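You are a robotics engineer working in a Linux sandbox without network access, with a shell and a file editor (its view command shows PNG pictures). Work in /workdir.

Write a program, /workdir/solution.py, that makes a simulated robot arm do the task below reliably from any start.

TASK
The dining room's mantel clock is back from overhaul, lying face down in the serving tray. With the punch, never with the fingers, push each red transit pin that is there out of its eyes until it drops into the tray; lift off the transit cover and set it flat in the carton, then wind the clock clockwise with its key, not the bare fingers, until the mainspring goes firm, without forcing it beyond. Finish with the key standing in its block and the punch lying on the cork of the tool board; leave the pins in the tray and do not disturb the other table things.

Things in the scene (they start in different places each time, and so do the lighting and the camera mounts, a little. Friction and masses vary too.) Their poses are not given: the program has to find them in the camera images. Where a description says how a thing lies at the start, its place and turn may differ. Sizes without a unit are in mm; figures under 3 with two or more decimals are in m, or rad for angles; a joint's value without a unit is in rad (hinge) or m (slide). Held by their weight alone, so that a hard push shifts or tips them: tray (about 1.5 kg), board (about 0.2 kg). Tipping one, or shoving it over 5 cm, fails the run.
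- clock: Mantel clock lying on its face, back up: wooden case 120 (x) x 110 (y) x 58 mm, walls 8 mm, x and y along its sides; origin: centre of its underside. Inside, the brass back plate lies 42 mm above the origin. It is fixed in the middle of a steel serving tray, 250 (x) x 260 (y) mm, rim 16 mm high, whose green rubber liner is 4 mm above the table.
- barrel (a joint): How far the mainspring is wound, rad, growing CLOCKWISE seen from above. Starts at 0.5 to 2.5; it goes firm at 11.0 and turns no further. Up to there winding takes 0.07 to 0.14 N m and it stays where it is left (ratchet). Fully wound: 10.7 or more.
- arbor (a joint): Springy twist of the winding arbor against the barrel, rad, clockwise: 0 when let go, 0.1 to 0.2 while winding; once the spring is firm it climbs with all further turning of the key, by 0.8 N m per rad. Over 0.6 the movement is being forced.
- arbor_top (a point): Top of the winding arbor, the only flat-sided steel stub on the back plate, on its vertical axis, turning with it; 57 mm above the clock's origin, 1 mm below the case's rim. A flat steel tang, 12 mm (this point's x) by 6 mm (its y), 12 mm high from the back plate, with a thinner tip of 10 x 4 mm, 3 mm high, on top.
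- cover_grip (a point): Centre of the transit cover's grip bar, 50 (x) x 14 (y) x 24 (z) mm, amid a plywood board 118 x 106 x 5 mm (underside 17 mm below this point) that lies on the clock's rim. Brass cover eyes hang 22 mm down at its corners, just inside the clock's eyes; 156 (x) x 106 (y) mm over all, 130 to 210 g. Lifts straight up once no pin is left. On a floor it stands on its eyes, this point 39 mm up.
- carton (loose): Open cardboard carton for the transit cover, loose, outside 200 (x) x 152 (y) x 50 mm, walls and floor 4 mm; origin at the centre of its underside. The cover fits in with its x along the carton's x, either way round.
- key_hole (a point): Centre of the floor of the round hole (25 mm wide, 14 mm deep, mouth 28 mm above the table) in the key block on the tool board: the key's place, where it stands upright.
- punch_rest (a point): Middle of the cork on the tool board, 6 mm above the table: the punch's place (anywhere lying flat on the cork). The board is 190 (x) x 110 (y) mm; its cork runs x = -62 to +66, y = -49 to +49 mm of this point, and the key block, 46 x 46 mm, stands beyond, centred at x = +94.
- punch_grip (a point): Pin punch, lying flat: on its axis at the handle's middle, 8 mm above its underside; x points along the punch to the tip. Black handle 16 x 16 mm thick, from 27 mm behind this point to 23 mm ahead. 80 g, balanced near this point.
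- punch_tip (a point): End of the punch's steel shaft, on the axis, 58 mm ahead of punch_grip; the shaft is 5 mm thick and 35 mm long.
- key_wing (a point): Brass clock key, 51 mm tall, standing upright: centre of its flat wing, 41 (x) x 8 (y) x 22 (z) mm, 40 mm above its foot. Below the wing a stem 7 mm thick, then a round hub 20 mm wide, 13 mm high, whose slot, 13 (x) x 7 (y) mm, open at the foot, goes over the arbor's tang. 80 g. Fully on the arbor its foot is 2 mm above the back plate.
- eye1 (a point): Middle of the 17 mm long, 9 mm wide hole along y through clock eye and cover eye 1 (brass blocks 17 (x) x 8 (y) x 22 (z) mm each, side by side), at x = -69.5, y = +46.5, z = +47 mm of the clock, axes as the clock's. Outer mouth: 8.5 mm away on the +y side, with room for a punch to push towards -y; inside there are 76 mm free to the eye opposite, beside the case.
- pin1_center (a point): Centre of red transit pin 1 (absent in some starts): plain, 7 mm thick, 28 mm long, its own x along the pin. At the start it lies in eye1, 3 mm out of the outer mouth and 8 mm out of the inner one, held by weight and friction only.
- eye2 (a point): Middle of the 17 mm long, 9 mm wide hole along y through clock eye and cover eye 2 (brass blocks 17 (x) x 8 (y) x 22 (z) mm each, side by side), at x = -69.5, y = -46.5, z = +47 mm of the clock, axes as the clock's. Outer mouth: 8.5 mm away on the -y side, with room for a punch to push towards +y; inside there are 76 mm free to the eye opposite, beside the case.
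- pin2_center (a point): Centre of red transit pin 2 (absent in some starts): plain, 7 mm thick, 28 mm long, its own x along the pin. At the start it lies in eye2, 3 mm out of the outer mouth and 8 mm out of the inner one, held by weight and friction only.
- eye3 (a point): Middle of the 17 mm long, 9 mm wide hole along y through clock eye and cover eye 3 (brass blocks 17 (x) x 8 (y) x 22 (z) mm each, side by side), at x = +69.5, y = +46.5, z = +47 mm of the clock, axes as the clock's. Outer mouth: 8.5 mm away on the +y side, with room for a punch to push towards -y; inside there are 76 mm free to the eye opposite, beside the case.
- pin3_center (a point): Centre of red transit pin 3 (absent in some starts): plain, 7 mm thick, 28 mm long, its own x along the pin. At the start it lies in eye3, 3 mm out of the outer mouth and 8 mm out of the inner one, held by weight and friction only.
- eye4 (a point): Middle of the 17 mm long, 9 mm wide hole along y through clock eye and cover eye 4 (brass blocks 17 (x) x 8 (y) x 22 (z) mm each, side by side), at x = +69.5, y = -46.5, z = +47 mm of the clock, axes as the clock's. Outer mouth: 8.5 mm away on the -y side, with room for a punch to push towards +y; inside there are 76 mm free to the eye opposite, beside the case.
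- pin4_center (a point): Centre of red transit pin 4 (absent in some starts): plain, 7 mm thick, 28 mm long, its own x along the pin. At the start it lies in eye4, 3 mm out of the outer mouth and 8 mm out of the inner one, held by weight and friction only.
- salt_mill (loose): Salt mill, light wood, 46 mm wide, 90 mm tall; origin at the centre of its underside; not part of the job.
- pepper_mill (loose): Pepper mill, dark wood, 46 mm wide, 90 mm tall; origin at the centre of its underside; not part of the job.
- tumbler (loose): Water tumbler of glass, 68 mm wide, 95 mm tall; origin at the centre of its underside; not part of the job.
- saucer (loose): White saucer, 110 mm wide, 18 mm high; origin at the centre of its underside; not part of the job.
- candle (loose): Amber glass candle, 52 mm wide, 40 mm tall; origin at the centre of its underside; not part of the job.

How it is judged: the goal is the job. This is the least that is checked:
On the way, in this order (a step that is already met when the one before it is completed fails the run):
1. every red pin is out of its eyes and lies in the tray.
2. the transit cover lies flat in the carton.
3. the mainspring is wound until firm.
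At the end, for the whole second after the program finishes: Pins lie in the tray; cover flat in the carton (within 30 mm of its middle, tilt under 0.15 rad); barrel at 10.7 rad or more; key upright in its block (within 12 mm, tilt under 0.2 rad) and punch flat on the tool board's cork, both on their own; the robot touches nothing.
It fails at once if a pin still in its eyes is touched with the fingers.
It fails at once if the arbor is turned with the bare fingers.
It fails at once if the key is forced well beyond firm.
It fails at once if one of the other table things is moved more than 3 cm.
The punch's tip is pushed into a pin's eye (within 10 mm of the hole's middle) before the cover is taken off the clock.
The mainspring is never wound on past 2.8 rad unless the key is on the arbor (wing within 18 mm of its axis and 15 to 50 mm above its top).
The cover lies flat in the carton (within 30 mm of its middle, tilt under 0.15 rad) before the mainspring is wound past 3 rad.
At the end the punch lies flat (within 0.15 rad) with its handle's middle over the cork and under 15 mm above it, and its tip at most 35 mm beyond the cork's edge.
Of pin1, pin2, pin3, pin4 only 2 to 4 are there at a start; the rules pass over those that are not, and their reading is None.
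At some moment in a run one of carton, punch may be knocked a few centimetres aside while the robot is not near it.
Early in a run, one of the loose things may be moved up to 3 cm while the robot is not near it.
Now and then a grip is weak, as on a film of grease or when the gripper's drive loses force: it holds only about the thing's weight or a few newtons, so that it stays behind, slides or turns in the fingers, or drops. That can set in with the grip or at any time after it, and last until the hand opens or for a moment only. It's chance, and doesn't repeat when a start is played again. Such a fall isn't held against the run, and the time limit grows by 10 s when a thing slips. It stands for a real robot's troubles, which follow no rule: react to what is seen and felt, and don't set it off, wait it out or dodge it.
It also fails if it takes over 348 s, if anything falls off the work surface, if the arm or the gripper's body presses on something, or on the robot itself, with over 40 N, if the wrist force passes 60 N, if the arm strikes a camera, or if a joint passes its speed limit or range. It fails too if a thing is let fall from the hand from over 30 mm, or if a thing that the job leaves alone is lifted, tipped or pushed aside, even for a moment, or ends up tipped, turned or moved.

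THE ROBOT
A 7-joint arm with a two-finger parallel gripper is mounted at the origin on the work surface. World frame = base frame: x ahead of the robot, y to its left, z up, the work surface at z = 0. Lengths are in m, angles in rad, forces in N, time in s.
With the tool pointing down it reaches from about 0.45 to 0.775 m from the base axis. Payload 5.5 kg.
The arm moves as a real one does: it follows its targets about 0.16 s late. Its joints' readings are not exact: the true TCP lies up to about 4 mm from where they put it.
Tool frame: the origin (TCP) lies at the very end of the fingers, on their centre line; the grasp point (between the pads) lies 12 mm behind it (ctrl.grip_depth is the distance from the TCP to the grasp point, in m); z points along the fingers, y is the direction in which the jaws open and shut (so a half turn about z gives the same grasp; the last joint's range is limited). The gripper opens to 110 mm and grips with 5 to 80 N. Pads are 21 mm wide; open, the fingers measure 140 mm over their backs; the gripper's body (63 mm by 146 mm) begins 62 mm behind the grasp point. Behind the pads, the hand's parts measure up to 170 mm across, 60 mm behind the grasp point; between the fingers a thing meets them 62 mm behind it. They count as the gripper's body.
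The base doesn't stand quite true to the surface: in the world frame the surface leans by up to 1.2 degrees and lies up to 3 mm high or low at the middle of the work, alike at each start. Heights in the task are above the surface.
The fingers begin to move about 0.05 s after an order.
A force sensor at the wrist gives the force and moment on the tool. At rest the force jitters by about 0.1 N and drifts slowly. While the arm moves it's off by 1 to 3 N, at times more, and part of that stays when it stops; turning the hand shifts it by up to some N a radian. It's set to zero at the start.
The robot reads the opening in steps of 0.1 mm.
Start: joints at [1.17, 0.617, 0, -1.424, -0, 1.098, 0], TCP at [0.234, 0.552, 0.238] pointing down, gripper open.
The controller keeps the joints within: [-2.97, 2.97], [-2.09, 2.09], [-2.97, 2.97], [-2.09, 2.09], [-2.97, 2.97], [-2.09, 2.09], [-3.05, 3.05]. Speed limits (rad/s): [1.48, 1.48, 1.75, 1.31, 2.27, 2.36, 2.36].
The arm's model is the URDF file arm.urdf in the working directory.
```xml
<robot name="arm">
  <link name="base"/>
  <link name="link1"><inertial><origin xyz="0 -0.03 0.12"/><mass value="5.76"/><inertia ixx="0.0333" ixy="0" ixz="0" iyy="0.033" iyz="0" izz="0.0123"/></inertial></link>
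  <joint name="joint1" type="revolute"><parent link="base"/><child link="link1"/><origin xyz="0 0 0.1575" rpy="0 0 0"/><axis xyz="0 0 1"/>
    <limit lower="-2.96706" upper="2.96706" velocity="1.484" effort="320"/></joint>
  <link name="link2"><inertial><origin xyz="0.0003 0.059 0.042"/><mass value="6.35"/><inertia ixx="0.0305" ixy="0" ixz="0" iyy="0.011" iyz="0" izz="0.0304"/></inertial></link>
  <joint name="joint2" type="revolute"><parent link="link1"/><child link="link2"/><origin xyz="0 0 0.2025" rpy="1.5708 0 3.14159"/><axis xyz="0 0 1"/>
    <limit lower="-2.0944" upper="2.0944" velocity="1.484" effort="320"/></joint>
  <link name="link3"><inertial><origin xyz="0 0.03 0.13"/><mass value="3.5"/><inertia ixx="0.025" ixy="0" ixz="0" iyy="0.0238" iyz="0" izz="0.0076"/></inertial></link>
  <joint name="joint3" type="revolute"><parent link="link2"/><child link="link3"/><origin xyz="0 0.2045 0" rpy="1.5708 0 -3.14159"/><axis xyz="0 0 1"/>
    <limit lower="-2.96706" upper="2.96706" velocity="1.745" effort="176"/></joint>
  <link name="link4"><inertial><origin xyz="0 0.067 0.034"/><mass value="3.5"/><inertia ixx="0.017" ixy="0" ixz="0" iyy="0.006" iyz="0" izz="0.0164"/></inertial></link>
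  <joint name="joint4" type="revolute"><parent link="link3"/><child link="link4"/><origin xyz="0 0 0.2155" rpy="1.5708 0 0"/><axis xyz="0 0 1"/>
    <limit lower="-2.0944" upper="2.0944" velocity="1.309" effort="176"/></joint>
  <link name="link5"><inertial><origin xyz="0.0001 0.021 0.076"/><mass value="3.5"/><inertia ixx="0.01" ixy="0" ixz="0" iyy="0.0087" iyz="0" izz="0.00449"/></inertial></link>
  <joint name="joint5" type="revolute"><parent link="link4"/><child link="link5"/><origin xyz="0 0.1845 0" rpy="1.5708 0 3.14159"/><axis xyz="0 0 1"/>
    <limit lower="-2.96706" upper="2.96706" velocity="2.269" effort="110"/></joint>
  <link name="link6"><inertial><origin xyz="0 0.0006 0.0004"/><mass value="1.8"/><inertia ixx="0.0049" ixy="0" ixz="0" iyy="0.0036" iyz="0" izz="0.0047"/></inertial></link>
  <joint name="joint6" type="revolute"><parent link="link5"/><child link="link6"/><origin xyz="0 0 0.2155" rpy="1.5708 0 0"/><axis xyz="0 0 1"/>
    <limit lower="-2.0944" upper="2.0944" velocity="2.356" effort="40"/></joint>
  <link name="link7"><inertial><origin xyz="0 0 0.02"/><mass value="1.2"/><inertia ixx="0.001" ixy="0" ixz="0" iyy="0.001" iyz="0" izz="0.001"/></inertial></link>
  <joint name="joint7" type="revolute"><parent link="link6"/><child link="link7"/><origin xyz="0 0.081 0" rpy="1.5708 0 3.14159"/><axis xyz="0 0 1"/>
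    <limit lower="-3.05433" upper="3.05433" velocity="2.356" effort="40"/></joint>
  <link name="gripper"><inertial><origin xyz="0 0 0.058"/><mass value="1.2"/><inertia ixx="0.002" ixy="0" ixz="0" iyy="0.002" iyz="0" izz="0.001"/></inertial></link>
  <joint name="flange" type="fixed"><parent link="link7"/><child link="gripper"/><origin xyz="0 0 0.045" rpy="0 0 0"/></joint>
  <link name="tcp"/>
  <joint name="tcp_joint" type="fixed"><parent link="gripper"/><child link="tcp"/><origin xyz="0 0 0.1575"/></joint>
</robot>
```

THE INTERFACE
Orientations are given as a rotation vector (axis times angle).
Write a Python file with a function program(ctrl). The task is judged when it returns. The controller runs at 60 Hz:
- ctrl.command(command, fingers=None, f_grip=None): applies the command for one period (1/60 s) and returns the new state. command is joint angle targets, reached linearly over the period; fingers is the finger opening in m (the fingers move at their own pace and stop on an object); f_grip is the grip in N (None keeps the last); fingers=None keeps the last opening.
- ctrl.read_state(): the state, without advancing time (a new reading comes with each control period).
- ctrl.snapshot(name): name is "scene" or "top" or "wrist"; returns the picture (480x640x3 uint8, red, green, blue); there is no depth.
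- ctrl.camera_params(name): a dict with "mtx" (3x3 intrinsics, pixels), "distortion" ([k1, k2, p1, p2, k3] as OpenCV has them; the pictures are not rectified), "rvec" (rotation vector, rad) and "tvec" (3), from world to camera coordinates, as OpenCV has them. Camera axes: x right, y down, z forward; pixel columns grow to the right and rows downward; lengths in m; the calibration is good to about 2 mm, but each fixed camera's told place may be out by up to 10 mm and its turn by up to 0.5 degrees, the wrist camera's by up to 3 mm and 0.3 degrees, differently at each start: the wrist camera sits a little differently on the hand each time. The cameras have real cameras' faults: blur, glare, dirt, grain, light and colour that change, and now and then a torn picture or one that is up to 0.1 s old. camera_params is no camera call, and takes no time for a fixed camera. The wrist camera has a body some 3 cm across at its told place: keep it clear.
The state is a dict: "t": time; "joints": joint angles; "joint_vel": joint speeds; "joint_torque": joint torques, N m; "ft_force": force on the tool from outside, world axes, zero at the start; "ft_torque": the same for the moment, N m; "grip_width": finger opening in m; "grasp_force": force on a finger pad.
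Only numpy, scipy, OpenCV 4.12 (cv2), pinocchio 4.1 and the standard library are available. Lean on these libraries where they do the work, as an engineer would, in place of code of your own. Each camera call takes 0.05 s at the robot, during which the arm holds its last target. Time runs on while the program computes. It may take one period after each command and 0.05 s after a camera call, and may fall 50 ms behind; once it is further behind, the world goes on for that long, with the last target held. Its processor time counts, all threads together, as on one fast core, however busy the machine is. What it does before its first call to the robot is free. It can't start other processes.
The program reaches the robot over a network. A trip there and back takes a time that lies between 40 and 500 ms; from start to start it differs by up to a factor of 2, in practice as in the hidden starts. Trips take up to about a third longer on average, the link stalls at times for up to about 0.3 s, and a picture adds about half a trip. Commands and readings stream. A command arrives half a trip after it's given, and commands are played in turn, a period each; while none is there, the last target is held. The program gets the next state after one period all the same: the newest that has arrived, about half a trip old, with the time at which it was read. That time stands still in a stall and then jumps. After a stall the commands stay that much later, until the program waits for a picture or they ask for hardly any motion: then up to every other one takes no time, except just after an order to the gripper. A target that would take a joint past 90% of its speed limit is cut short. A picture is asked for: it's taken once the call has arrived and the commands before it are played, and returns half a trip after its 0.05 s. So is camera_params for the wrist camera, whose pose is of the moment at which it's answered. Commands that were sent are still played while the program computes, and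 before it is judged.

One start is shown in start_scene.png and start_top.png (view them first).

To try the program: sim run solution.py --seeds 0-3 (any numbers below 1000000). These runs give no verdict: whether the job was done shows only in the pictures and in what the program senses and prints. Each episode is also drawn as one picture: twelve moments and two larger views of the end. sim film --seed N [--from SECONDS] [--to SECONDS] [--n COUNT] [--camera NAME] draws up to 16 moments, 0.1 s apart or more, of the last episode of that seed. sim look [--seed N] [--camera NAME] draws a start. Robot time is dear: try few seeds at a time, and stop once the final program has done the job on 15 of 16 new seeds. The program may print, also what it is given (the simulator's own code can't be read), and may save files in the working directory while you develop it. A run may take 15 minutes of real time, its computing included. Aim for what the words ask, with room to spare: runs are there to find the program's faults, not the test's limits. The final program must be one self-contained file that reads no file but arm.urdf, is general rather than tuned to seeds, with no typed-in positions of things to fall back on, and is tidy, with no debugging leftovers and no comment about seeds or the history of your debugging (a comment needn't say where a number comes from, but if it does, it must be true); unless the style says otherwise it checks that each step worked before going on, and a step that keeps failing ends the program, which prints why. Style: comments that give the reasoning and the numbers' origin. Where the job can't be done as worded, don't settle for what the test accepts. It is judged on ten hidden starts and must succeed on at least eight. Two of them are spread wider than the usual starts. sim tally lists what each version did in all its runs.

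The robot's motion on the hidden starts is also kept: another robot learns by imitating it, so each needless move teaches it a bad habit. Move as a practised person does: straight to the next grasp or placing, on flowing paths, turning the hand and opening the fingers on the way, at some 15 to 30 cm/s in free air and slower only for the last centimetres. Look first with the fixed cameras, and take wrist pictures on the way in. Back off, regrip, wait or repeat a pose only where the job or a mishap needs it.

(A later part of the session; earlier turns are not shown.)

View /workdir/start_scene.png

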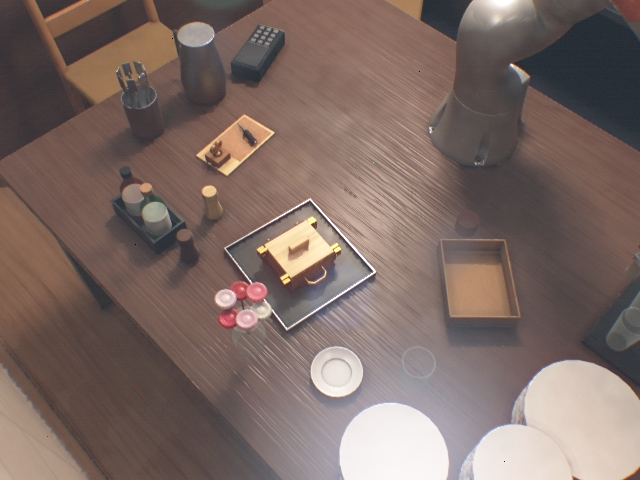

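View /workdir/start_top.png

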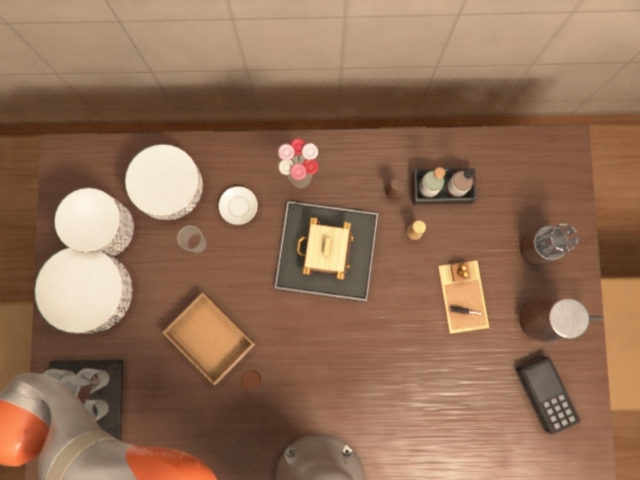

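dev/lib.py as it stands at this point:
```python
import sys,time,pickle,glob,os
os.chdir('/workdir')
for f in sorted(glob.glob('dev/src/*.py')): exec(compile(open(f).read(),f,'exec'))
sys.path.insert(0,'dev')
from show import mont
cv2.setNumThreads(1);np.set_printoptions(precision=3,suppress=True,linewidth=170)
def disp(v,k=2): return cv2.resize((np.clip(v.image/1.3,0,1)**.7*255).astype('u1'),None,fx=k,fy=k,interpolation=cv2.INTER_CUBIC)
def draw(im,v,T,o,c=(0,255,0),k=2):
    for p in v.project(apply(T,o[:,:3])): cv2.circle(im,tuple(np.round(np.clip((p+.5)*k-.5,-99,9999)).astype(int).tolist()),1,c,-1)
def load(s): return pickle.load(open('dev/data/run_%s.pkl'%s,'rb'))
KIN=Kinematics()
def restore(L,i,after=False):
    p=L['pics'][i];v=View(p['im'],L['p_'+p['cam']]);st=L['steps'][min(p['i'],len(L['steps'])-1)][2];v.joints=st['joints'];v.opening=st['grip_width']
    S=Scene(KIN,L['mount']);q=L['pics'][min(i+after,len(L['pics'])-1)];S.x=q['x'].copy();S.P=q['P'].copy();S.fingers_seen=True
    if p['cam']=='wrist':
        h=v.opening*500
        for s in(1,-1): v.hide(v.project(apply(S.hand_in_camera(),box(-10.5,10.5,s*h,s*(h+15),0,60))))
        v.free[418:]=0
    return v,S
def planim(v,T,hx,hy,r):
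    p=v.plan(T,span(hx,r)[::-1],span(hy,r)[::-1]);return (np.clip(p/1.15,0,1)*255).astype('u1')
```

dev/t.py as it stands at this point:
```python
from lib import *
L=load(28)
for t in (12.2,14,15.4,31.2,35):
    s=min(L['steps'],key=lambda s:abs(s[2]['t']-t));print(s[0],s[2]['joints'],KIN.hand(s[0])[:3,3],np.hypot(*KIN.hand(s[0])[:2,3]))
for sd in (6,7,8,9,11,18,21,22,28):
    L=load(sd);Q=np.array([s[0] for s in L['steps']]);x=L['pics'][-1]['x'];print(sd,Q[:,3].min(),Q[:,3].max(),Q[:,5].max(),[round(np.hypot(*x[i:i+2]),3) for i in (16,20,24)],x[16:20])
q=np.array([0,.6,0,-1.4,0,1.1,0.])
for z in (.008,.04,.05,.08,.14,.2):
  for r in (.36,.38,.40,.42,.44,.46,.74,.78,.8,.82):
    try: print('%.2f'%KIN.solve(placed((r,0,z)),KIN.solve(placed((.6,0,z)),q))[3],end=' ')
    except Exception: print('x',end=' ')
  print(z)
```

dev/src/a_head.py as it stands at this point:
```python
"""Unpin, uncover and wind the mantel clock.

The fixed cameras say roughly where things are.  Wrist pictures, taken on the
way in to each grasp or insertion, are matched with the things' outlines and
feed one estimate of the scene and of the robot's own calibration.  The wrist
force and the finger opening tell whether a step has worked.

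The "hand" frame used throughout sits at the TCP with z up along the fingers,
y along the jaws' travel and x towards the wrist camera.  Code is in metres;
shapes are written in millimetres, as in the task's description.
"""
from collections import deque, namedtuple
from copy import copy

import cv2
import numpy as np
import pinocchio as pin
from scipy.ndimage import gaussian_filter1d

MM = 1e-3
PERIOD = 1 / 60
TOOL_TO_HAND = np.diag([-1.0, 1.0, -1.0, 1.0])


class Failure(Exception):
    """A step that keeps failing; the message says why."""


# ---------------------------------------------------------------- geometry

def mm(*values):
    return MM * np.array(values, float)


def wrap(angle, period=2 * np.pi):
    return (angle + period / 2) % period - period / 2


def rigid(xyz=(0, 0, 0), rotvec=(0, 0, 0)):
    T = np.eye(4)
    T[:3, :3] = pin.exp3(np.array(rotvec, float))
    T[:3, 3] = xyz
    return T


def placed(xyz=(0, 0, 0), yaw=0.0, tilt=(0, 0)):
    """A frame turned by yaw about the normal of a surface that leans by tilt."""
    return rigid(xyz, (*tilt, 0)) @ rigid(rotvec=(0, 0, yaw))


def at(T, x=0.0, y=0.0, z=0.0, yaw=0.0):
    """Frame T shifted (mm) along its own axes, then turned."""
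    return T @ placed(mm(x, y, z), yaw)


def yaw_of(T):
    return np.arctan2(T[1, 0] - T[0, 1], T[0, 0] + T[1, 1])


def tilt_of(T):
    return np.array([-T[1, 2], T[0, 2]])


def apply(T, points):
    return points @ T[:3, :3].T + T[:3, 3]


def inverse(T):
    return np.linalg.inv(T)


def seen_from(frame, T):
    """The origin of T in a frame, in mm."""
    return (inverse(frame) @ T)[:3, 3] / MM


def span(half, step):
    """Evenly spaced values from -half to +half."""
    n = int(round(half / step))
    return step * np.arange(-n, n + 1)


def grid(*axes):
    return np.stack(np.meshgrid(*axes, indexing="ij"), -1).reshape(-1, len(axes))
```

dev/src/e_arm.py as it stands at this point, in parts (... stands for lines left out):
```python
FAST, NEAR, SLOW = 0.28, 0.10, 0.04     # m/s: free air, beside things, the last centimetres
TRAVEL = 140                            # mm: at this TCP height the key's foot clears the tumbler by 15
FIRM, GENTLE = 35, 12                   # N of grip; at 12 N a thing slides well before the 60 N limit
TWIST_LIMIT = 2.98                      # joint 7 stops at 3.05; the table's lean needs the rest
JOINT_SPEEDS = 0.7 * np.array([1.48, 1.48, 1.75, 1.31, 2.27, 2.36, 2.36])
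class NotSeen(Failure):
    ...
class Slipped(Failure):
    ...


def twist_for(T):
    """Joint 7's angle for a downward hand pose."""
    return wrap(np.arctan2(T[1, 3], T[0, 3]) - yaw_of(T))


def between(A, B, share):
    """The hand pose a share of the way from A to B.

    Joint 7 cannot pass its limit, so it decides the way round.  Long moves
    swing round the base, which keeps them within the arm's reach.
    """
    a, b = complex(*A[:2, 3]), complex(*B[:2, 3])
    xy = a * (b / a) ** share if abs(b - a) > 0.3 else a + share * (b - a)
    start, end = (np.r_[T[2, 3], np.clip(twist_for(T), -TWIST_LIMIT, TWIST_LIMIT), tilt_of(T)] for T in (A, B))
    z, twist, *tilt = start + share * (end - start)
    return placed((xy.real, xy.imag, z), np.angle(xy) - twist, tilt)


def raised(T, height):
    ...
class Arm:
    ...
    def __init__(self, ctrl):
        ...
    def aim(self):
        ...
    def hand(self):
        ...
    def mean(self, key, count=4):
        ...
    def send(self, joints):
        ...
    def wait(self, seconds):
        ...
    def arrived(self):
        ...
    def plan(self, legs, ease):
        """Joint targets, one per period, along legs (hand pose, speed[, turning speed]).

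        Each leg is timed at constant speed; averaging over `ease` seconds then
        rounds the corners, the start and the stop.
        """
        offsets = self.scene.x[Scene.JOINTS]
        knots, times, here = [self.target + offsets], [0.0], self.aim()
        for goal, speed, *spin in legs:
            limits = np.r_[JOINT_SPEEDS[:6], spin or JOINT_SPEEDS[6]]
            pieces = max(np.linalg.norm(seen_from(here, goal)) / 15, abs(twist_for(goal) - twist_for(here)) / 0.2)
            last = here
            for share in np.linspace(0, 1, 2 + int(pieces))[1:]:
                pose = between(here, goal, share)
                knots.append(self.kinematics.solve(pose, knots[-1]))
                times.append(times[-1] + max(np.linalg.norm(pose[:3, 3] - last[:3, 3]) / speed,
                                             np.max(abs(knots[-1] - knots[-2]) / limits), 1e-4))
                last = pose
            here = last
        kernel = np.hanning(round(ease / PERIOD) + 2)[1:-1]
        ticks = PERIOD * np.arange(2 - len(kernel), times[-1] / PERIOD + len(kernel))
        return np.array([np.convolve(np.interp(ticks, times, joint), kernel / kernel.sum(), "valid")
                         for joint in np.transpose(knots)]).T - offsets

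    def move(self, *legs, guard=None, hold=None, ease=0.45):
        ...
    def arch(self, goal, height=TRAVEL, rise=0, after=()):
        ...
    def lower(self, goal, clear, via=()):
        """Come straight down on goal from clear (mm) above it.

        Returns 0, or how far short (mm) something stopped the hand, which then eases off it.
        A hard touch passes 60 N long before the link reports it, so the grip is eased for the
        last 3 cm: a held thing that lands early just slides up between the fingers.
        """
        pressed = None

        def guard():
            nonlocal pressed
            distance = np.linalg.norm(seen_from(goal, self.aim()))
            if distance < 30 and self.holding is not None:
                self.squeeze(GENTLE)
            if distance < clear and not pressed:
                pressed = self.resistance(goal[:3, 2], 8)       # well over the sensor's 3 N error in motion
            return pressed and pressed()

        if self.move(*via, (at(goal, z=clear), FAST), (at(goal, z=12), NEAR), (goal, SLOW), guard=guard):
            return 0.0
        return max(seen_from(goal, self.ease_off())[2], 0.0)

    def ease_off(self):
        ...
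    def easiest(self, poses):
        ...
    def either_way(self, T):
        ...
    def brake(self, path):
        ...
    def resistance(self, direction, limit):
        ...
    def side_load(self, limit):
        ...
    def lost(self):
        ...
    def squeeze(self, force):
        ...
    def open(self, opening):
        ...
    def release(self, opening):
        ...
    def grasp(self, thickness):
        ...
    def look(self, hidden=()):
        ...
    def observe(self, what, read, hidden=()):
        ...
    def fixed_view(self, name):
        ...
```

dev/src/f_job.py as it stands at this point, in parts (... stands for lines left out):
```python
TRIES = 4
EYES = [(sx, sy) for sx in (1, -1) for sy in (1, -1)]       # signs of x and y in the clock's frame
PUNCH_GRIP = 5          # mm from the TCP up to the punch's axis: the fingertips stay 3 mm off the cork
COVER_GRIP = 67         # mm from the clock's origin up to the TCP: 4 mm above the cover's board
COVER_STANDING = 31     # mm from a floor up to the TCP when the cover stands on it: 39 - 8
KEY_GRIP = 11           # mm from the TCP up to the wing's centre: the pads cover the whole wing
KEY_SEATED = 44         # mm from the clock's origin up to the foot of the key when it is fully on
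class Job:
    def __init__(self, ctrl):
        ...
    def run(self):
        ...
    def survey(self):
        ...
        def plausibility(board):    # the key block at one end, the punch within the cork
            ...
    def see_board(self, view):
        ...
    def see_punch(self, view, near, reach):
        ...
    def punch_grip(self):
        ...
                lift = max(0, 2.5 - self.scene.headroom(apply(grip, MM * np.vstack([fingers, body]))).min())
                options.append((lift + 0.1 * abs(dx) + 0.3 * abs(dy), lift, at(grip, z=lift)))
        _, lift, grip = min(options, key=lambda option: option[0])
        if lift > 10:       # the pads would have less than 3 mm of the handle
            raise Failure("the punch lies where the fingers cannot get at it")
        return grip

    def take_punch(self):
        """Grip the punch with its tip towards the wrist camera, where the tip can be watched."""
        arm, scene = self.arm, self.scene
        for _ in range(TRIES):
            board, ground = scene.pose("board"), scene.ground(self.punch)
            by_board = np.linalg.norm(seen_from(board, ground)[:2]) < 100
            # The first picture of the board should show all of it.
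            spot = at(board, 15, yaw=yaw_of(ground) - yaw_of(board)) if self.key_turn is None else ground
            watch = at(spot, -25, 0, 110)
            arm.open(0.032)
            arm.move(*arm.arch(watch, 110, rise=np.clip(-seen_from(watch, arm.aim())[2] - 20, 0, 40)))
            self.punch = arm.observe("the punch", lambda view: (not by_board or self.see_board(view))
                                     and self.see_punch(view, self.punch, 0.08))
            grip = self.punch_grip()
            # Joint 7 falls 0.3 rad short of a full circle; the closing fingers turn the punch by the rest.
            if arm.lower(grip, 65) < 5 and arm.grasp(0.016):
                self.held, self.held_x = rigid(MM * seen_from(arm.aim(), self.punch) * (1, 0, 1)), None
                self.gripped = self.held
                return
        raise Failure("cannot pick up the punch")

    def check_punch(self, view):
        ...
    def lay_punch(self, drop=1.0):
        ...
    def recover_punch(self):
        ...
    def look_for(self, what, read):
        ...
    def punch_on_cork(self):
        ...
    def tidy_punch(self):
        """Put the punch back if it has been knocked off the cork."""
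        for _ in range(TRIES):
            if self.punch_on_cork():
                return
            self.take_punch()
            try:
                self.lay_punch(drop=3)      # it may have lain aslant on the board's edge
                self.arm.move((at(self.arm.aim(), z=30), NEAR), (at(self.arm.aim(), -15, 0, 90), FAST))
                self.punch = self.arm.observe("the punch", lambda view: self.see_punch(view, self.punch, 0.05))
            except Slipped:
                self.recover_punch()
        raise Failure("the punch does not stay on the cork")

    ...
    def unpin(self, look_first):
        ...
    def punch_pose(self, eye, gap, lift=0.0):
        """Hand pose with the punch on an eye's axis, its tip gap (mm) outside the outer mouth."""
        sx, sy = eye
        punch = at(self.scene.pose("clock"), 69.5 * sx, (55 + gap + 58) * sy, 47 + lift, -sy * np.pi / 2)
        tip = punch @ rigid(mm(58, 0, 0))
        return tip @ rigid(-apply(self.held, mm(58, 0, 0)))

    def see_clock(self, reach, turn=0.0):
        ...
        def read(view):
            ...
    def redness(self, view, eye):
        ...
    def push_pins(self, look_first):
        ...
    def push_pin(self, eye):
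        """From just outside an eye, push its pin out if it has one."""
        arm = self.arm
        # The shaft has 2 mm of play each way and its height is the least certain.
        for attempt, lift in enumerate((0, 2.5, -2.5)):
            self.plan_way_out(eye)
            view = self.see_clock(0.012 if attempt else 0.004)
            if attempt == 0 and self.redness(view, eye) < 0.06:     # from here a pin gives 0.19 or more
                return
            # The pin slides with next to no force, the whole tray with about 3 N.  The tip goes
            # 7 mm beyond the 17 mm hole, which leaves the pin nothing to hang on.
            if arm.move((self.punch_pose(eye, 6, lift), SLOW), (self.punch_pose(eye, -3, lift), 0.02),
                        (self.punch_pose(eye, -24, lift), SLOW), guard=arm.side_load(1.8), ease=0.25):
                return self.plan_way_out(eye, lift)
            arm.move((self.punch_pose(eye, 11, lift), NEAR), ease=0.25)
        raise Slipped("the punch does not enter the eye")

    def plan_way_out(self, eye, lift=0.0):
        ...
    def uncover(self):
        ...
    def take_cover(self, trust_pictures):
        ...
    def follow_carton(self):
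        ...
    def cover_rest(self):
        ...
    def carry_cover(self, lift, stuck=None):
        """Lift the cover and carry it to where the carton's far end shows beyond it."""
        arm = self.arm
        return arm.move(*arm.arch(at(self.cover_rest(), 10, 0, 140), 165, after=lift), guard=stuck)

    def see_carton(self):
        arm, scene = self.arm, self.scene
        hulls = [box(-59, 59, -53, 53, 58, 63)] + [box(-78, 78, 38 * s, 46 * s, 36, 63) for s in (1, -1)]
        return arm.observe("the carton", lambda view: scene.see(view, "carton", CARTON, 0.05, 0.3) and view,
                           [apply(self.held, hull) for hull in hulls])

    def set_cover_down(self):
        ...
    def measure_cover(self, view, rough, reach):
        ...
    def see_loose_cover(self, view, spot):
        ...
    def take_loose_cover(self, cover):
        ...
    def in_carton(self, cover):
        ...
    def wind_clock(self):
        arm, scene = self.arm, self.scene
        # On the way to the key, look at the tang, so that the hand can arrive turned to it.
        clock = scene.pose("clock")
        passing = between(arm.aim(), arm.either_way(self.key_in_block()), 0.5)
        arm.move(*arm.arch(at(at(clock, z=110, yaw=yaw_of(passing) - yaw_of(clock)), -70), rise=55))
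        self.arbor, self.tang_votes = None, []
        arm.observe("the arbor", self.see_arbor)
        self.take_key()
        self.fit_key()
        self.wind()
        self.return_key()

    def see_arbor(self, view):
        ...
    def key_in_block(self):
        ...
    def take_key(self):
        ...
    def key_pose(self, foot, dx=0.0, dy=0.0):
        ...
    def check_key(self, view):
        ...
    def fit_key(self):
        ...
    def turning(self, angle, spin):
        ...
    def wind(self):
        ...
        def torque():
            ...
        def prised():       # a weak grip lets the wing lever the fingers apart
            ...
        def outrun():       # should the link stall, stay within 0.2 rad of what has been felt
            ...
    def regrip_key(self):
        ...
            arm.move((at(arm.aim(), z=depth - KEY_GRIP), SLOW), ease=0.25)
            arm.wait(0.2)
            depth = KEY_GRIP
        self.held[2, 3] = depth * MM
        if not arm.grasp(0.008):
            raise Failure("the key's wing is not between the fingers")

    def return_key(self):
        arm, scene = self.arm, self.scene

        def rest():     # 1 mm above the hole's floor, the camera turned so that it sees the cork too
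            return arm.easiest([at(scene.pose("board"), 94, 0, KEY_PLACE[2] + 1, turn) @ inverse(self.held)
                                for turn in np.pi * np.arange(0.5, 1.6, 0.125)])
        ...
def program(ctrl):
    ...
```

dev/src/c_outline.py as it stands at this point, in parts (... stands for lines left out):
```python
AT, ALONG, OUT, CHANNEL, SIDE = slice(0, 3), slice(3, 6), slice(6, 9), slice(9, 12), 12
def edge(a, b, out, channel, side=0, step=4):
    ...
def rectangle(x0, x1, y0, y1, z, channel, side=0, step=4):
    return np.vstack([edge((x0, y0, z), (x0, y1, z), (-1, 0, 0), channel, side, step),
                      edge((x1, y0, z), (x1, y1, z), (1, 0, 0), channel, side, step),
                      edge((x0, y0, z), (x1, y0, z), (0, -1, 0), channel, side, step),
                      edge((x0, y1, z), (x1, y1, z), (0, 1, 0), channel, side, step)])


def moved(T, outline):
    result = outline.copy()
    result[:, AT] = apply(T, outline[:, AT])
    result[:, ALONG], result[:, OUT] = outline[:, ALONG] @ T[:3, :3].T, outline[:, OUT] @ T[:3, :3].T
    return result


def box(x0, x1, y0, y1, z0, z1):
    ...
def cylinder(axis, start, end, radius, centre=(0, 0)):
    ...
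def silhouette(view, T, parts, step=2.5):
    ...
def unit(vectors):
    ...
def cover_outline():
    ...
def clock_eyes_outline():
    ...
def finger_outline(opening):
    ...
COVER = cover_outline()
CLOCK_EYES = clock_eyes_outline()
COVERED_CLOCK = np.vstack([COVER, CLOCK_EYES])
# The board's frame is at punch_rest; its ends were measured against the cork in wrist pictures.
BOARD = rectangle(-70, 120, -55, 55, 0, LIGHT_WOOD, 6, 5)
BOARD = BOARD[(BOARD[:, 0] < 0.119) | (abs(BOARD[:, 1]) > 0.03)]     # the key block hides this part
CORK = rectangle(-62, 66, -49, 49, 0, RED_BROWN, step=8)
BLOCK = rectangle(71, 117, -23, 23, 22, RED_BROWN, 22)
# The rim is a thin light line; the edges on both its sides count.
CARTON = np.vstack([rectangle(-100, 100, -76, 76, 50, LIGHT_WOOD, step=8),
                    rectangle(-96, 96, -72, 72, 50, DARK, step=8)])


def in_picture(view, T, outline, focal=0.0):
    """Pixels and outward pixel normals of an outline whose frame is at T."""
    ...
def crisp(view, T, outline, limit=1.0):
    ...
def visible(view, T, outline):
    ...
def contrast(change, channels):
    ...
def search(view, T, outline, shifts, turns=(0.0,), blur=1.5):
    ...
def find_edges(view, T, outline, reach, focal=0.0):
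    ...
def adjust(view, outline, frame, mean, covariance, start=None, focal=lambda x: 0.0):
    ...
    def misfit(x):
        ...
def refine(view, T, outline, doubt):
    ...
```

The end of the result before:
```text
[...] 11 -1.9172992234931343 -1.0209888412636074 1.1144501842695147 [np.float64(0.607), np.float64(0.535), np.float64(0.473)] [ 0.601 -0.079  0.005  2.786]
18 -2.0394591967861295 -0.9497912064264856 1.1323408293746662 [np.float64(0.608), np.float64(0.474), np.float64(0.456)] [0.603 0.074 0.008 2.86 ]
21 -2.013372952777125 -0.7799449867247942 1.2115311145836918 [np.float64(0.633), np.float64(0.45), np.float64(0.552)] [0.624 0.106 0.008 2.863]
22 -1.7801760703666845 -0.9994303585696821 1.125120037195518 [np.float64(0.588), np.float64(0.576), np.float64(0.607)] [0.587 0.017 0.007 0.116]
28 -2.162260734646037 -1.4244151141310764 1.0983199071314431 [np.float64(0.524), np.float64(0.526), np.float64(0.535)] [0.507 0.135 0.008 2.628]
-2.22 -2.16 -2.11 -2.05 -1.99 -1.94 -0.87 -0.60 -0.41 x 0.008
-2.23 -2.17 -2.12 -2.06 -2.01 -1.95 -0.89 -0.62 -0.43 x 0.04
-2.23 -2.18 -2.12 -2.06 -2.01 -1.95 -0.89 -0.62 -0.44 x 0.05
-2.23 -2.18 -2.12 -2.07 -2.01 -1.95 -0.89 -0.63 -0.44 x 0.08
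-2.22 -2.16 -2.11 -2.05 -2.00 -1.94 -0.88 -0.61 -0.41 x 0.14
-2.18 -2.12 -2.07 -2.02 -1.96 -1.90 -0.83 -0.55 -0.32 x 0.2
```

```bash
cd /workdir/dev; ls data | head -80; ls; sim tally | tail -30; sim --help 2>&1 | head -30
```

```text
out_0.txt
out_1.txt
out_11.txt
out_18.txt
out_2.txt
out_21.txt
out_22.txt
out_28.txt
out_3.txt
out_4.txt
out_5.txt
out_6.txt
out_7.txt
out_8.txt
out_9.txt
p0_0_13729.pkl
p0_1_15013.pkl
run_0.pkl
run_1.pkl
run_11.pkl
run_18.pkl
run_2.pkl
run_21.pkl
run_22.pkl
run_28.pkl
run_3.pkl
run_4.pkl
run_5.pkl
run_6.pkl
run_7.pkl
run_8.pkl
run_9.pkl
s1.pkl
start_0.pkl
start_10.pkl
start_11.pkl
start_13.pkl
start_17.pkl
start_18.pkl
start_2.pkl
start_21.pkl
start_22.pkl
start_28.pkl
start_3.pkl
start_32.pkl
start_4.pkl
start_9.pkl
ba.py
bd.py
brief.sh
data
ed.py
fing.py
go.sh
grip.py
kin.py
lib.py
looks
m.png
mot0.py
notes.py
p.png
par.sh
pics.py
plot.py
probe0.py
probe1.py
probe2.py
rec.py
rect.py
show.py
src
t.py
t1.py
t2.py
t3.py
t4.py
t5.py
t6.py
t7.py
t8.py
tc.py
x1.pkl
x1.py
x2.py
versions 1-8: 22 runs
version 9, dev/try_4.py: 1 runs, on seeds 4; peak wrist force 4 N, highest fall 12 mm, largest shift of a thing to be left alone 0 mm
version 10, dev/try_5.py: 1 runs, on seeds 5; peak wrist force 3 N, highest fall 16 mm, largest shift of a thing to be left alone 0 mm
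version 11, dev/try_6.py: 1 runs, on seeds 6; peak wrist force 4 N, highest fall 14 mm, largest shift of a thing to be left alone 0 mm
version 12, dev/try_6.py: 1 runs, on seeds 6; peak wrist force 5 N, highest fall 15 mm, largest shift of a thing to be left alone 0 mm
version 13, dev/try_7.py: 1 runs, on seeds 7; peak wrist force 5 N, highest fall 14 mm, largest shift of a thing to be left alone 0 mm
version 14, dev/try_8.py: 1 runs, on seeds 8; peak wrist force 4 N, highest fall 12 mm, largest shift of a thing to be left alone 0 mm
version 15, dev/try_18.py: 1 runs, on seeds 18; peak wrist force 65 N, highest fall 12 mm, largest shift of a thing to be left alone 8 mm
version 16, dev/try_11.py: 1 runs, on seeds 11; peak wrist force 24 N, highest fall 16 mm, largest shift of a thing to be left alone 0 mm
version 17, dev/try_9.py: 1 runs, on seeds 9; peak wrist force 14 N, highest fall 12 mm, largest shift of a thing to be left alone 0 mm
version 18, dev/try_21.py: 1 runs, on seeds 21; peak wrist force 19 N, highest fall 14 mm, largest shift of a thing to be left alone 0 mm
version 19, dev/try_22.py: 1 runs, on seeds 22; peak wrist force 5 N, highest fall 12 mm, largest shift of a thing to be left alone 0 mm
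version 20, dev/try_28.py: 1 runs, on seeds 28; peak wrist force 10 N, highest fall 10 mm, largest shift of a thing to be left alone 0 mm
The program as it stands hasn't run.
usage: sim [-h] {run,look,film,tally} ...

positional arguments:
  {run,look,film,tally}

options:
  -h, --help            show this help message and exit
```

```bash
cd /workdir/dev; ls looks | head -20; ls looks | wc -l; cat t1.py | head -30; cat show.py; time (cd ..; sim look --seed 40 --camera top)
```

```text
scene_0.png
scene_1.png
scene_10.png
scene_11.png
scene_12.png
scene_13.png
scene_14.png
scene_15.png
scene_16.png
scene_17.png
scene_18.png
scene_19.png
scene_2.png
scene_20.png
scene_21.png
scene_22.png
scene_23.png
scene_24.png
scene_25.png
scene_26.png
80
from lib import *
kin=Kinematics();ims=[]
for f in sorted(glob.glob('dev/data/start_*')):
    d=pickle.load(open(f,'rb'));v=View(*d['wrist']);v.joints=d['s']['joints'];v.opening=d['s']['grip_width']
    S=Scene(kin,inverse(v.told@kin.hand(v.joints)));t=time.time();sh=S.see_fingers(v);t=time.time()-t
    print(f[9:],round(sh,2),S.x[7:14]*1e3,np.sqrt(np.diag(S.P))[7:10]*1e3,round(t,2))
    vs=[View(*d[c]) for c in('top','scene')];half=np.arange(0,np.pi,np.pi/16);t=time.time()
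    c,sc=locate(vs,TRAY_PATTERN,half);k,sk=locate(vs,CARTON_PATTERN,half,[c]);b,sb=locate(vs,BOARD_PATTERN,half,[c,k]);print('    ',c,k,b,time.time()-t)
    im=disp(v);draw(im,S.zoom(v),S.hand_in_camera(),finger_outline(v.opening));ims.append(im[570:870,60:1220])
mont(ims,2)
P,L=pickle.load(open('dev/data/s1.pkl','rb'))
def mk(p):
    v=View(p['im'],p['p']);v.joints=p['s']['joints'];v.opening=p['s']['grip_width'];return v
v=mk(P[0]);S=Scene(kin,inverse(v.told@kin.hand(v.joints)))
S.place('board',.39,-.28,.006,.26);S.place('clock',.535,.15,.004,.3);S.place('carton',.39,.42,0,.8)
for p in P:
    v=mk(p);n=p['name'];t=time.time();a=S.see_fingers(v);b=0
    v.free[425:]=0
    for s in(1,-1): v.hide(v.project(apply(S.hand_in_camera(),box(-10.5,10.5,s*v.opening*500,s*(v.opening*500+15),0,60))))
    th='board' if n in('board_hi','punch','key','key2') else 'carton' if n=='carton' else 'clock'
    if n!='start': b=S.see(v,th,{'board':BOARD,'clock':COVERED_CLOCK,'carton':CARTON}[th],.03 if n in('board_hi','clock_hi','carton') else 0,span(.08,.04) if n in('board_hi','clock_hi','carton') else [0])
    print(n,round(a,2),round(b,2),S.x[S.THINGS[th]]*1e3,S.x[:16].round(4)*1e3,round(time.time()-t,2))
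import pickle,sys,cv2,numpy as np
def mont(ims,n=3,f='/workdir/dev/m.png'):
    ims=list(ims)
    while len(ims)%n: ims.append(ims[0]*0)
    cv2.imwrite(f,np.vstack([np.hstack(ims[i:i+n]) for i in range(0,len(ims),n)])[...,::-1])
if __name__=='__main__':
    P,L=pickle.load(open(sys.argv[1],'rb'))
    mont([cv2.putText(p['im'].copy(),p['name'],(5,470),0,.7,(0,255,0),2) for p in P])
picture: /workdir/pics/look_99.png

real	0m4.509s
user	0m0.032s
sys	0m0.008s
```

```bash
cd /workdir/dev; cat > t.py <<'E'
from lib import *
L=load(9)
for s in range(40):
    vs=[View(cv2.imread('dev/looks/%s_%d.png'%(c,s))[:480,:640,::-1].copy(),L['p_'+c]) for c in('top','scene')]
    c=locate(vs,TRAY_PATTERN,HALF_TURN);k=locate(vs,CARTON_PATTERN,HALF_TURN,[c]);b=locate(vs,BOARD_PATTERN,HALF_TURN,[c,k])
    f=lambda T:'r %.3f az %5.2f rel %5.2f |'%(np.hypot(*T[:2,3]),np.arctan2(T[1,3],T[0,3]),wrap(twist_for(T),np.pi))
    r=lambda T:np.hypot(*T[:2,3])
    print(s,f(c),f(k),f(b),'eye %.3f'%min(r(at(c,69.5*x,135*y)) for x in(1,-1) for y in(1,-1)),'ends %.3f %.3f'%(r(at(b,-69)),r(at(b,69))))
E
python3 t.py
```

```text
0 r 0.608 az  0.15 rel  0.53 | r 0.663 az  0.70 rel  0.78 | r 0.558 az -0.33 rel -0.39 | eye 0.487 ends 0.495 0.622
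1 r 0.573 az  0.25 rel -0.04 | r 0.583 az  0.80 rel -0.00 | r 0.518 az -0.59 rel -0.87 | eye 0.515 ends 0.476 0.565
2 r 0.563 az  0.17 rel  0.50 | r 0.661 az  0.63 rel  0.55 | r 0.629 az -0.72 rel -0.44 | eye 0.445 ends 0.692 0.567
3 r 0.674 az  0.03 rel  0.01 | r 0.513 az  0.62 rel -0.03 | r 0.566 az -0.78 rel -0.85 | eye 0.619 ends 0.523 0.613
4 r 0.646 az  0.02 rel  0.36 | r 0.601 az  0.52 rel  0.48 | r 0.503 az -0.59 rel -0.38 | eye 0.543 ends 0.568 0.440
5 r 0.561 az  0.16 rel  0.34 | r 0.538 az  0.75 rel -1.13 | r 0.605 az -0.32 rel -0.01 | eye 0.463 ends 0.674 0.536
6 r 0.570 az  0.15 rel  0.28 | r 0.580 az  0.81 rel -1.53 | r 0.509 az -0.62 rel -0.54 | eye 0.478 ends 0.451 0.570
7 r 0.609 az -0.04 rel  0.21 | r 0.498 az  0.55 rel  0.85 | r 0.619 az -0.71 rel -0.67 | eye 0.526 ends 0.567 0.674
8 r 0.592 az  0.17 rel  0.01 | r 0.757 az  0.58 rel -1.40 | r 0.549 az -0.80 rel -0.72 | eye 0.537 ends 0.499 0.602
9 r 0.601 az  0.00 rel -0.18 | r 0.568 az  0.57 rel -0.47 | r 0.605 az -0.56 rel -0.30 | eye 0.523 ends 0.672 0.540
10 r 0.597 az -0.03 rel  0.27 | r 0.560 az -0.71 rel -0.73 | r 0.656 az  0.64 rel  0.34 | eye 0.506 ends 0.592 0.722
11 r 0.616 az -0.15 rel  0.20 | r 0.475 az  0.62 rel -0.65 | r 0.561 az -0.76 rel -0.52 | eye 0.534 ends 0.622 0.502
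12 r 0.543 az  0.22 rel  0.48 | r 0.598 az  0.77 rel  0.28 | r 0.564 az -0.79 rel -0.57 | eye 0.428 ends 0.623 0.507
13 r 0.626 az  0.02 rel  0.20 | r 0.582 az  0.59 rel  1.34 | r 0.594 az -0.82 rel -0.56 | eye 0.544 ends 0.654 0.537
14 r 0.610 az -0.03 rel -0.22 | r 0.576 az  0.47 rel -0.58 | r 0.515 az -0.61 rel -0.28 | eye 0.525 ends 0.582 0.450
15 r 0.597 az  0.24 rel  0.61 | r 0.596 az  0.76 rel  0.74 | r 0.534 az -0.73 rel -0.86 | eye 0.468 ends 0.492 0.581
16 r 0.601 az -0.21 rel -0.09 | r 0.563 az  0.42 rel -1.07 | r 0.650 az -0.65 rel -0.71 | eye 0.535 ends 0.600 0.704
17 r 0.608 az -0.00 rel  0.13 | r 0.684 az  0.48 rel -1.02 | r 0.642 az -0.70 rel -0.88 | eye 0.535 ends 0.601 0.688
18 r 0.641 az  0.09 rel  0.44 | r 0.537 az  0.72 rel -1.16 | r 0.508 az -0.61 rel -0.57 | eye 0.529 ends 0.451 0.567
19 r 0.615 az  0.12 rel  0.45 | r 0.583 az  0.68 rel  0.34 | r 0.612 az -0.74 rel -0.80 | eye 0.502 ends 0.566 0.662
20 r 0.553 az  0.24 rel  0.26 | r 0.679 az  0.66 rel  0.45 | r 0.598 az -0.62 rel -0.34 | eye 0.465 ends 0.663 0.533
21 r 0.640 az  0.19 rel  0.49 | r 0.552 az  0.84 rel  1.54 | r 0.452 az -0.57 rel -0.73 | eye 0.522 ends 0.403 0.505
22 r 0.604 az  0.01 rel -0.07 | r 0.608 az  0.51 rel -1.47 | r 0.584 az -0.40 rel -0.73 | eye 0.541 ends 0.535 0.637
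23 r 0.553 az  0.14 rel  0.45 | r 0.653 az  0.66 rel  0.88 | r 0.476 az -0.62 rel -0.73 | eye 0.441 ends 0.427 0.529
24 r 0.592 az  0.04 rel  0.08 | r 0.578 az  0.58 rel  1.25 | r 0.585 az -0.77 rel -0.97 | eye 0.527 ends 0.549 0.627
25 r 0.560 az -0.23 rel -0.13 | r 0.586 az  0.53 rel -0.43 | r 0.674 az -0.75 rel -0.69 | eye 0.489 ends 0.622 0.728
26 r 0.650 az -0.16 rel -0.26 | r 0.616 az  0.38 rel  0.01 | r 0.508 az -0.74 rel -0.55 | eye 0.559 ends 0.568 0.451
27 r 0.655 az -0.03 rel  0.14 | r 0.626 az  0.58 rel  0.56 | r 0.678 az -0.61 rel -0.51 | eye 0.580 ends 0.619 0.739
28 r 0.511 az  0.18 rel  0.55 | r 0.540 az  0.76 rel  0.27 | r 0.535 az -0.65 rel -0.91 | eye 0.389 ends 0.495 0.580
29 r 0.551 az -0.04 rel  0.14 | r 0.673 az  0.58 rel  0.07 | r 0.667 az -0.63 rel -0.50 | eye 0.480 ends 0.728 0.607
30 r 0.587 az  0.20 rel  0.14 | r 0.531 az  0.76 rel -0.94 | r 0.526 az -0.46 rel -0.27 | eye 0.514 ends 0.592 0.459
31 r 0.506 az  0.06 rel  0.12 | r 0.705 az  0.60 rel  0.38 | r 0.516 az -0.72 rel -0.88 | eye 0.439 ends 0.475 0.563
32 r 0.575 az  0.08 rel  0.22 | r 0.648 az  0.62 rel  1.29 | r 0.564 az -0.57 rel -0.49 | eye 0.492 ends 0.504 0.625
33 r 0.592 az -0.21 rel  0.01 | r 0.674 az  0.58 rel -0.89 | r 0.564 az -0.67 rel -0.79 | eye 0.538 ends 0.518 0.615
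34 r 0.657 az  0.18 rel  0.12 | r 0.541 az  0.71 rel -1.08 | r 0.628 az -0.49 rel -0.16 | eye 0.586 ends 0.697 0.560
35 r 0.587 az  0.16 rel -0.14 | r 0.527 az  0.67 rel  0.06 | r 0.502 az -0.50 rel -0.25 | eye 0.515 ends 0.569 0.435
36 r 0.654 az  0.17 rel  0.27 | r 0.544 az  0.71 rel  1.13 | r 0.551 az -0.76 rel -0.47 | eye 0.562 ends 0.614 0.491
37 r 0.600 az -0.20 rel -0.34 | r 0.481 az  0.54 rel  0.97 | r 0.610 az -0.82 rel -0.59 | eye 0.501 ends 0.668 0.554
38 r 0.554 az -0.15 rel -0.21 | r 0.563 az  0.46 rel -0.09 | r 0.670 az -0.64 rel -0.76 | eye 0.473 ends 0.621 0.722
39 r 0.598 az  0.10 rel  0.25 | r 0.592 az  0.75 rel  1.02 | r 0.506 az -0.40 rel -0.30 | eye 0.510 ends 0.440 0.572
```

```bash
cd /workdir/dev; cat ed.py; cat > e.py <<'E'
from ed import *
sub('a_head.py','''    return np.array([-T[1, 2], T[0, 2]])
''','''    return np.array([-T[1, 2], T[0, 2]]) / np.sinc(np.arccos(min(T[2, 2], 1.0)) / np.pi)
''')
sub('e_arm.py','''def between(A, B, share):''','''def lean_for(T, axis=None):
    """The least turn (a rotation vector) about its origin that brings a hand pose within reach.

    The wrist, 283.5 mm up the hand, must be 0.417 to 0.8 m from the shoulder: nearer, the
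    elbow is at its limit; further, it is almost straight.  The turn is about axis, if given.
    """
    outward = unit(np.array([-T[1, 3], T[0, 3], 0]))        # turning about this swings the wrist outward
    axis, angle = outward if axis is None else axis, 0.0
    for _ in range(4):
        distance = np.linalg.norm(T[:3, 3] + 0.2835 * pin.exp3(angle * axis) @ T[:3, 2] - (0, 0, 0.36))
        angle += (np.clip(distance, 0.417, 0.8) - distance) / (0.2835 * (axis @ outward) + 1e-9)
        angle = np.clip(angle, -0.5, 0.5)
    return angle * axis


def leaned(T, turn):
    result = T.copy()
    result[:3, :3] = pin.exp3(turn) @ T[:3, :3]
    return result


def gripped_as(hand, thing):
    """A thing's pose in the hand once the pads have centred and squared it."""
    T = inverse(hand) @ thing
    return rigid(T[:3, 3] * (1, 0, 1), (0, -np.arctan(T[2, 0] / T[0, 0]), 0))


def between(A, B, share):''')
sub('e_arm.py','''                pose = between(here, goal, share)
''','''                pose = between(here, goal, share)
                pose = leaned(pose, lean_for(pose))
''')
sub('e_arm.py','''        pressed = None

        def guard():''','''        # If the hand has to lean, a finger's back (31 mm out) or an end of the cover (78 mm) dips.
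        goal = at(goal, z=np.linalg.norm(lean_for(goal)) * (31 if self.holding is None else 78))
        pressed = None

        def guard():''')
sub('f_job.py','''                self.held, self.held_x = rigid(MM * seen_from(arm.aim(), self.punch) * (1, 0, 1)), None
                self.gripped = self.held
''','''                self.held = self.gripped = gripped_as(arm.aim(), self.punch)
                self.held_x, self.lift = None, 0.0
''')
sub('f_job.py','''        tip = punch @ rigid(mm(58, 0, 0))
        return tip @ rigid(-apply(self.held, mm(58, 0, 0)))
''','''        roll = lean_for(punch @ inverse(self.held), punch[:3, 0])       # the shaft is round
        return leaned(punch, roll) @ inverse(self.held)
''')
sub('f_job.py','''        for attempt, lift in enumerate((0, 2.5, -2.5)):
            self.plan_way_out(eye)
            view = self.see_clock(0.012 if attempt else 0.004)
''','''        # What suited the last eye is tried first.
        for attempt, lift in enumerate(sorted((0, 2.5, -2.5), key=lambda lift: abs(lift - self.lift))):
            self.plan_way_out(eye)
            view = self.see_clock(0.014, 0.05) if attempt else self.see_clock(0.004)    # a miss shifts the tray
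''')
sub('f_job.py','''                return self.plan_way_out(eye, lift)
''','''                self.lift = lift
                return self.plan_way_out(eye, lift)
''')
sub('f_job.py','''        """Lift the cover and carry it to where the carton's far end shows beyond it."""
        arm = self.arm
        return arm.move(*arm.arch(at(self.cover_rest(), 10, 0, 140), 165, after=lift), guard=stuck)
''','''        """Lift the cover and carry it to just short of the carton, whose end and side then show past it."""
        arm, rest = self.arm, self.cover_rest()
        watch = at(rest, 5, np.copysign(55, seen_from(rest, arm.aim())[1]), 140)
        return arm.move(*arm.arch(watch, 165, after=lift), guard=stuck)
''')
sub('f_job.py','''        return arm.observe("the carton", lambda view: scene.see(view, "carton", CARTON, 0.05, 0.3) and view,
                           [apply(self.held, hull) for hull in hulls])
''','''
        def read(view):     # an end wall alone would leave the carton free to slide along it
            if not scene.see(view, "carton", CARTON, 0.05, 0.3):
                return False
            zoomed, T = scene.zoom(view), scene.in_camera(view, "carton")
            return all(refine(zoomed, T, visible(zoomed, T, CARTON[CARTON[:, ALONG][:, axis] != 0]), [0] * 6)[1] > 0.55
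                       for axis in (0, 1))

        arm.observe("the carton", read, [apply(self.held, hull) for hull in hulls])
''')
sub('c_outline.py','''# The rim is a thin''','''HOLE = circle(94, 0, 22, 12.5, DARK)
# The rim is a thin''')
sub('c_outline.py','''def moved(T, outline):''','''def circle(x, y, z, radius, channel, count=48):
    return np.array([np.r_[mm(x + radius * c, y + radius * s, z), -s, c, 0, c, s, 0, channel, 0]
                     for angle in np.linspace(0, 2 * np.pi, count, endpoint=False)
                     for c, s in [(np.cos(angle), np.sin(angle))]])


def moved(T, outline):''')
E
python3 e.py; cat > t.py <<'E'
from lib import *
ims=[]
for s in (6,7,8,9,11,21,22,28):
  L=load(s);n=0
  for i,p in enumerate(L['pics']):
    if p['by'] in('take_key','return_key','take_punch') and p['cam']=='wrist':
        n+=1
        if n==1: continue
        out=[]
        for O,reach,turn in ((np.vstack([BOARD,CORK,BLOCK]),.015,.05),(np.vstack([BOARD,CORK,BLOCK,HOLE]),.015,.05),(np.vstack([BOARD,CORK,BLOCK,HOLE]),.002,0),(np.vstack([BOARD,CORK,BLOCK,HOLE]),0,0)):
            v,S=restore(L,i);S.see_fingers(v) if p['hold'] is None else 0;B0=S.pose('board');sh=[]
            a=adjust
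            def adjust(*x,**k):
                r=a(*x,**k);sh.append(r[2]);return r
            ok=S.see(v,'board',O,reach,turn);adjust=a
            out.append('%s %.2f'%(seen_from(at(B0,94),at(S.pose('board'),94)).round(1),sh[-1] if sh else 0))
        print(s,p['by'],*out,sep=' | ')
E
python3 t.py
```

```text
def sub(f,a,b):
    f='/workdir/dev/src/'+f;s=open(f).read(); assert s.count(a)==1,(f,s.count(a),a); open(f,'w').write(s.replace(a,b))
def cut(f,a,b,new):
    f='/workdir/dev/src/'+f;s=open(f).read(); i=s.index(a); j=s.index(b,i) if b else len(s); open(f,'w').write(s[:i]+new+s[j:])
6 | take_key | [ 0.9 -0.4  0.1] 0.00 | [ 0.4 -0.8  0.3] 0.00 | [ 0.4 -0.8  0.3] 0.00 | [ 0.7 -0.7  0.3] 0.00
6 | return_key | [-1.  -0.7  0.3] 0.00 | [-1.7 -0.8  0.3] 0.00 | [-1.6 -0.7  0.2] 0.00 | [-1.  -0.3 -0.3] 0.00
6 | return_key | [ 0.3 -0.   0.2] 0.00 | [ 0.3 -0.1  0.3] 0.00 | [ 0.3 -0.1  0.3] 0.00 | [ 0.2 -0.1  0.3] 0.00
7 | take_key | [-0.1 -1.1  0.7] 0.00 | [ 0.2 -0.7  0.4] 0.00 | [ 0.3 -0.7  0.4] 0.00 | [ 0.5 -0.6  0.5] 0.00
7 | return_key | [-0.9 -0.1  0.3] 0.00 | [-0.9  0.   0.3] 0.00 | [-0.9  0.1  0.3] 0.00 | [-0.5  0.4 -0.1] 0.00
7 | return_key | [0.7 0.1 0. ] 0.00 | [0.5 0.1 0.1] 0.00 | [0.5 0.1 0.1] 0.00 | [0.4 0.1 0.1] 0.00
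8 | take_key | [-0.6 -0.1 -0.7] 0.00 | [-1.2 -0.4 -0.7] 0.00 | [-1.1 -0.5 -0.7] 0.00 | [-0.8 -0.8 -0.4] 0.00
8 | return_key | [-0.5 -0.3  0.3] 0.00 | [-1.2 -0.4  0.4] 0.00 | [-1.  -0.5  0.4] 0.00 | [-0.5 -0.7  0.2] 0.00
8 | take_punch | [0.9 1.  0. ] 0.00 | [ 0.8  0.6 -0.3] 0.00 | [ 0.8  0.5 -0.4] 0.00 | [ 0.5  0.  -0.8] 0.00
9 | take_key | [ 0.4 -1.2  0.7] 0.00 | [ 0.1 -1.3  0.9] 0.00 | [ 0.1 -1.3  0.9] 0.00 | [ 0.1 -1.3  0.8] 0.00
9 | return_key | [ 0.6 -1.9  0.5] 0.00 | [-0.4 -2.1  0.3] 0.00 | [-0.3 -2.   0.3] 0.00 | [ 0.6 -1.6  0.3] 0.00
9 | take_punch | [-1.5  2.6 -0. ] 0.00 | [-2.7  2.7 -0. ] 0.00 | [-2.2  2.4 -0.1] 0.00 | [ 0.7  1.3 -0.2] 0.00
11 | take_key | [ 0.7 -0.4  0. ] 0.00 | [ 0.3 -0.6  0.1] 0.00 | [ 0.3 -0.6  0.1] 0.00 | [ 0.3 -0.5  0.1] 0.00
11 | return_key | [-1.2 -0.5  0.2] 0.00 | [-1.8 -0.8  0.3] 0.00 | [-1.7 -0.7  0.2] 0.00 | [-1.2  0.  -0.3] 0.00
11 | return_key | [-0.1  0.1  0.1] 0.00 | [-0.4 -0.1  0.3] 0.00 | [-0.4 -0.1  0.3] 0.00 | [-0.4 -0.1  0.3] 0.00
21 | take_key | [ 3. -1. -0.] 0.00 | [-2.  -0.9  0.2] 0.00 | [-1.8 -1.   0.3] 0.00 | [-0.2 -1.3  0.2] 0.00
22 | take_key | [-2.  -0.   0.5] 0.00 | [-1.5  0.   0.7] 0.00 | [-1.4 -0.   0.6] 0.00 | [-1.3 -0.4 -0. ] 0.00
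22 | return_key | [ 1.  -1.5  0.4] 0.00 | [ 0.3 -1.3  0.3] 0.00 | [ 0.4 -1.1  0.2] 0.00 | [ 0.5 -0.6 -0.1] 0.00
22 | return_key | [-0.1  0.3  0.1] 0.00 | [-0.4  0.4  0.2] 0.00 | [-0.4  0.4  0.2] 0.00 | [-0.4  0.4  0.2] 0.00
28 | take_punch | [-1.   0.2  0.1] 0.00 | [-1.3 -0.4  0.3] 0.00 | [-1.3 -0.3  0.3] 0.00 | [-1.1  0.2  0.1] 0.00
28 | take_punch | [-0.1 -0.  -0.1] 0.00 | [-0.4 -0.5  0.1] 0.00 | [-0.4 -0.5  0.1] 0.00 | [-0.4 -0.5  0.1] 0.00
28 | take_punch | [-0.1 -0.1  0. ] 0.00 | [-0.4 -0.5  0.2] 0.00 | [-0.4 -0.5  0.2] 0.00 | [-0.4 -0.5  0.2] 0.00
28 | take_punch | [-0.1  0.1 -0.1] 0.00 | [-0.5 -0.3  0. ] 0.00 | [-0.5 -0.3  0. ] 0.00 | [-0.4 -0.4  0.1] 0.00
```

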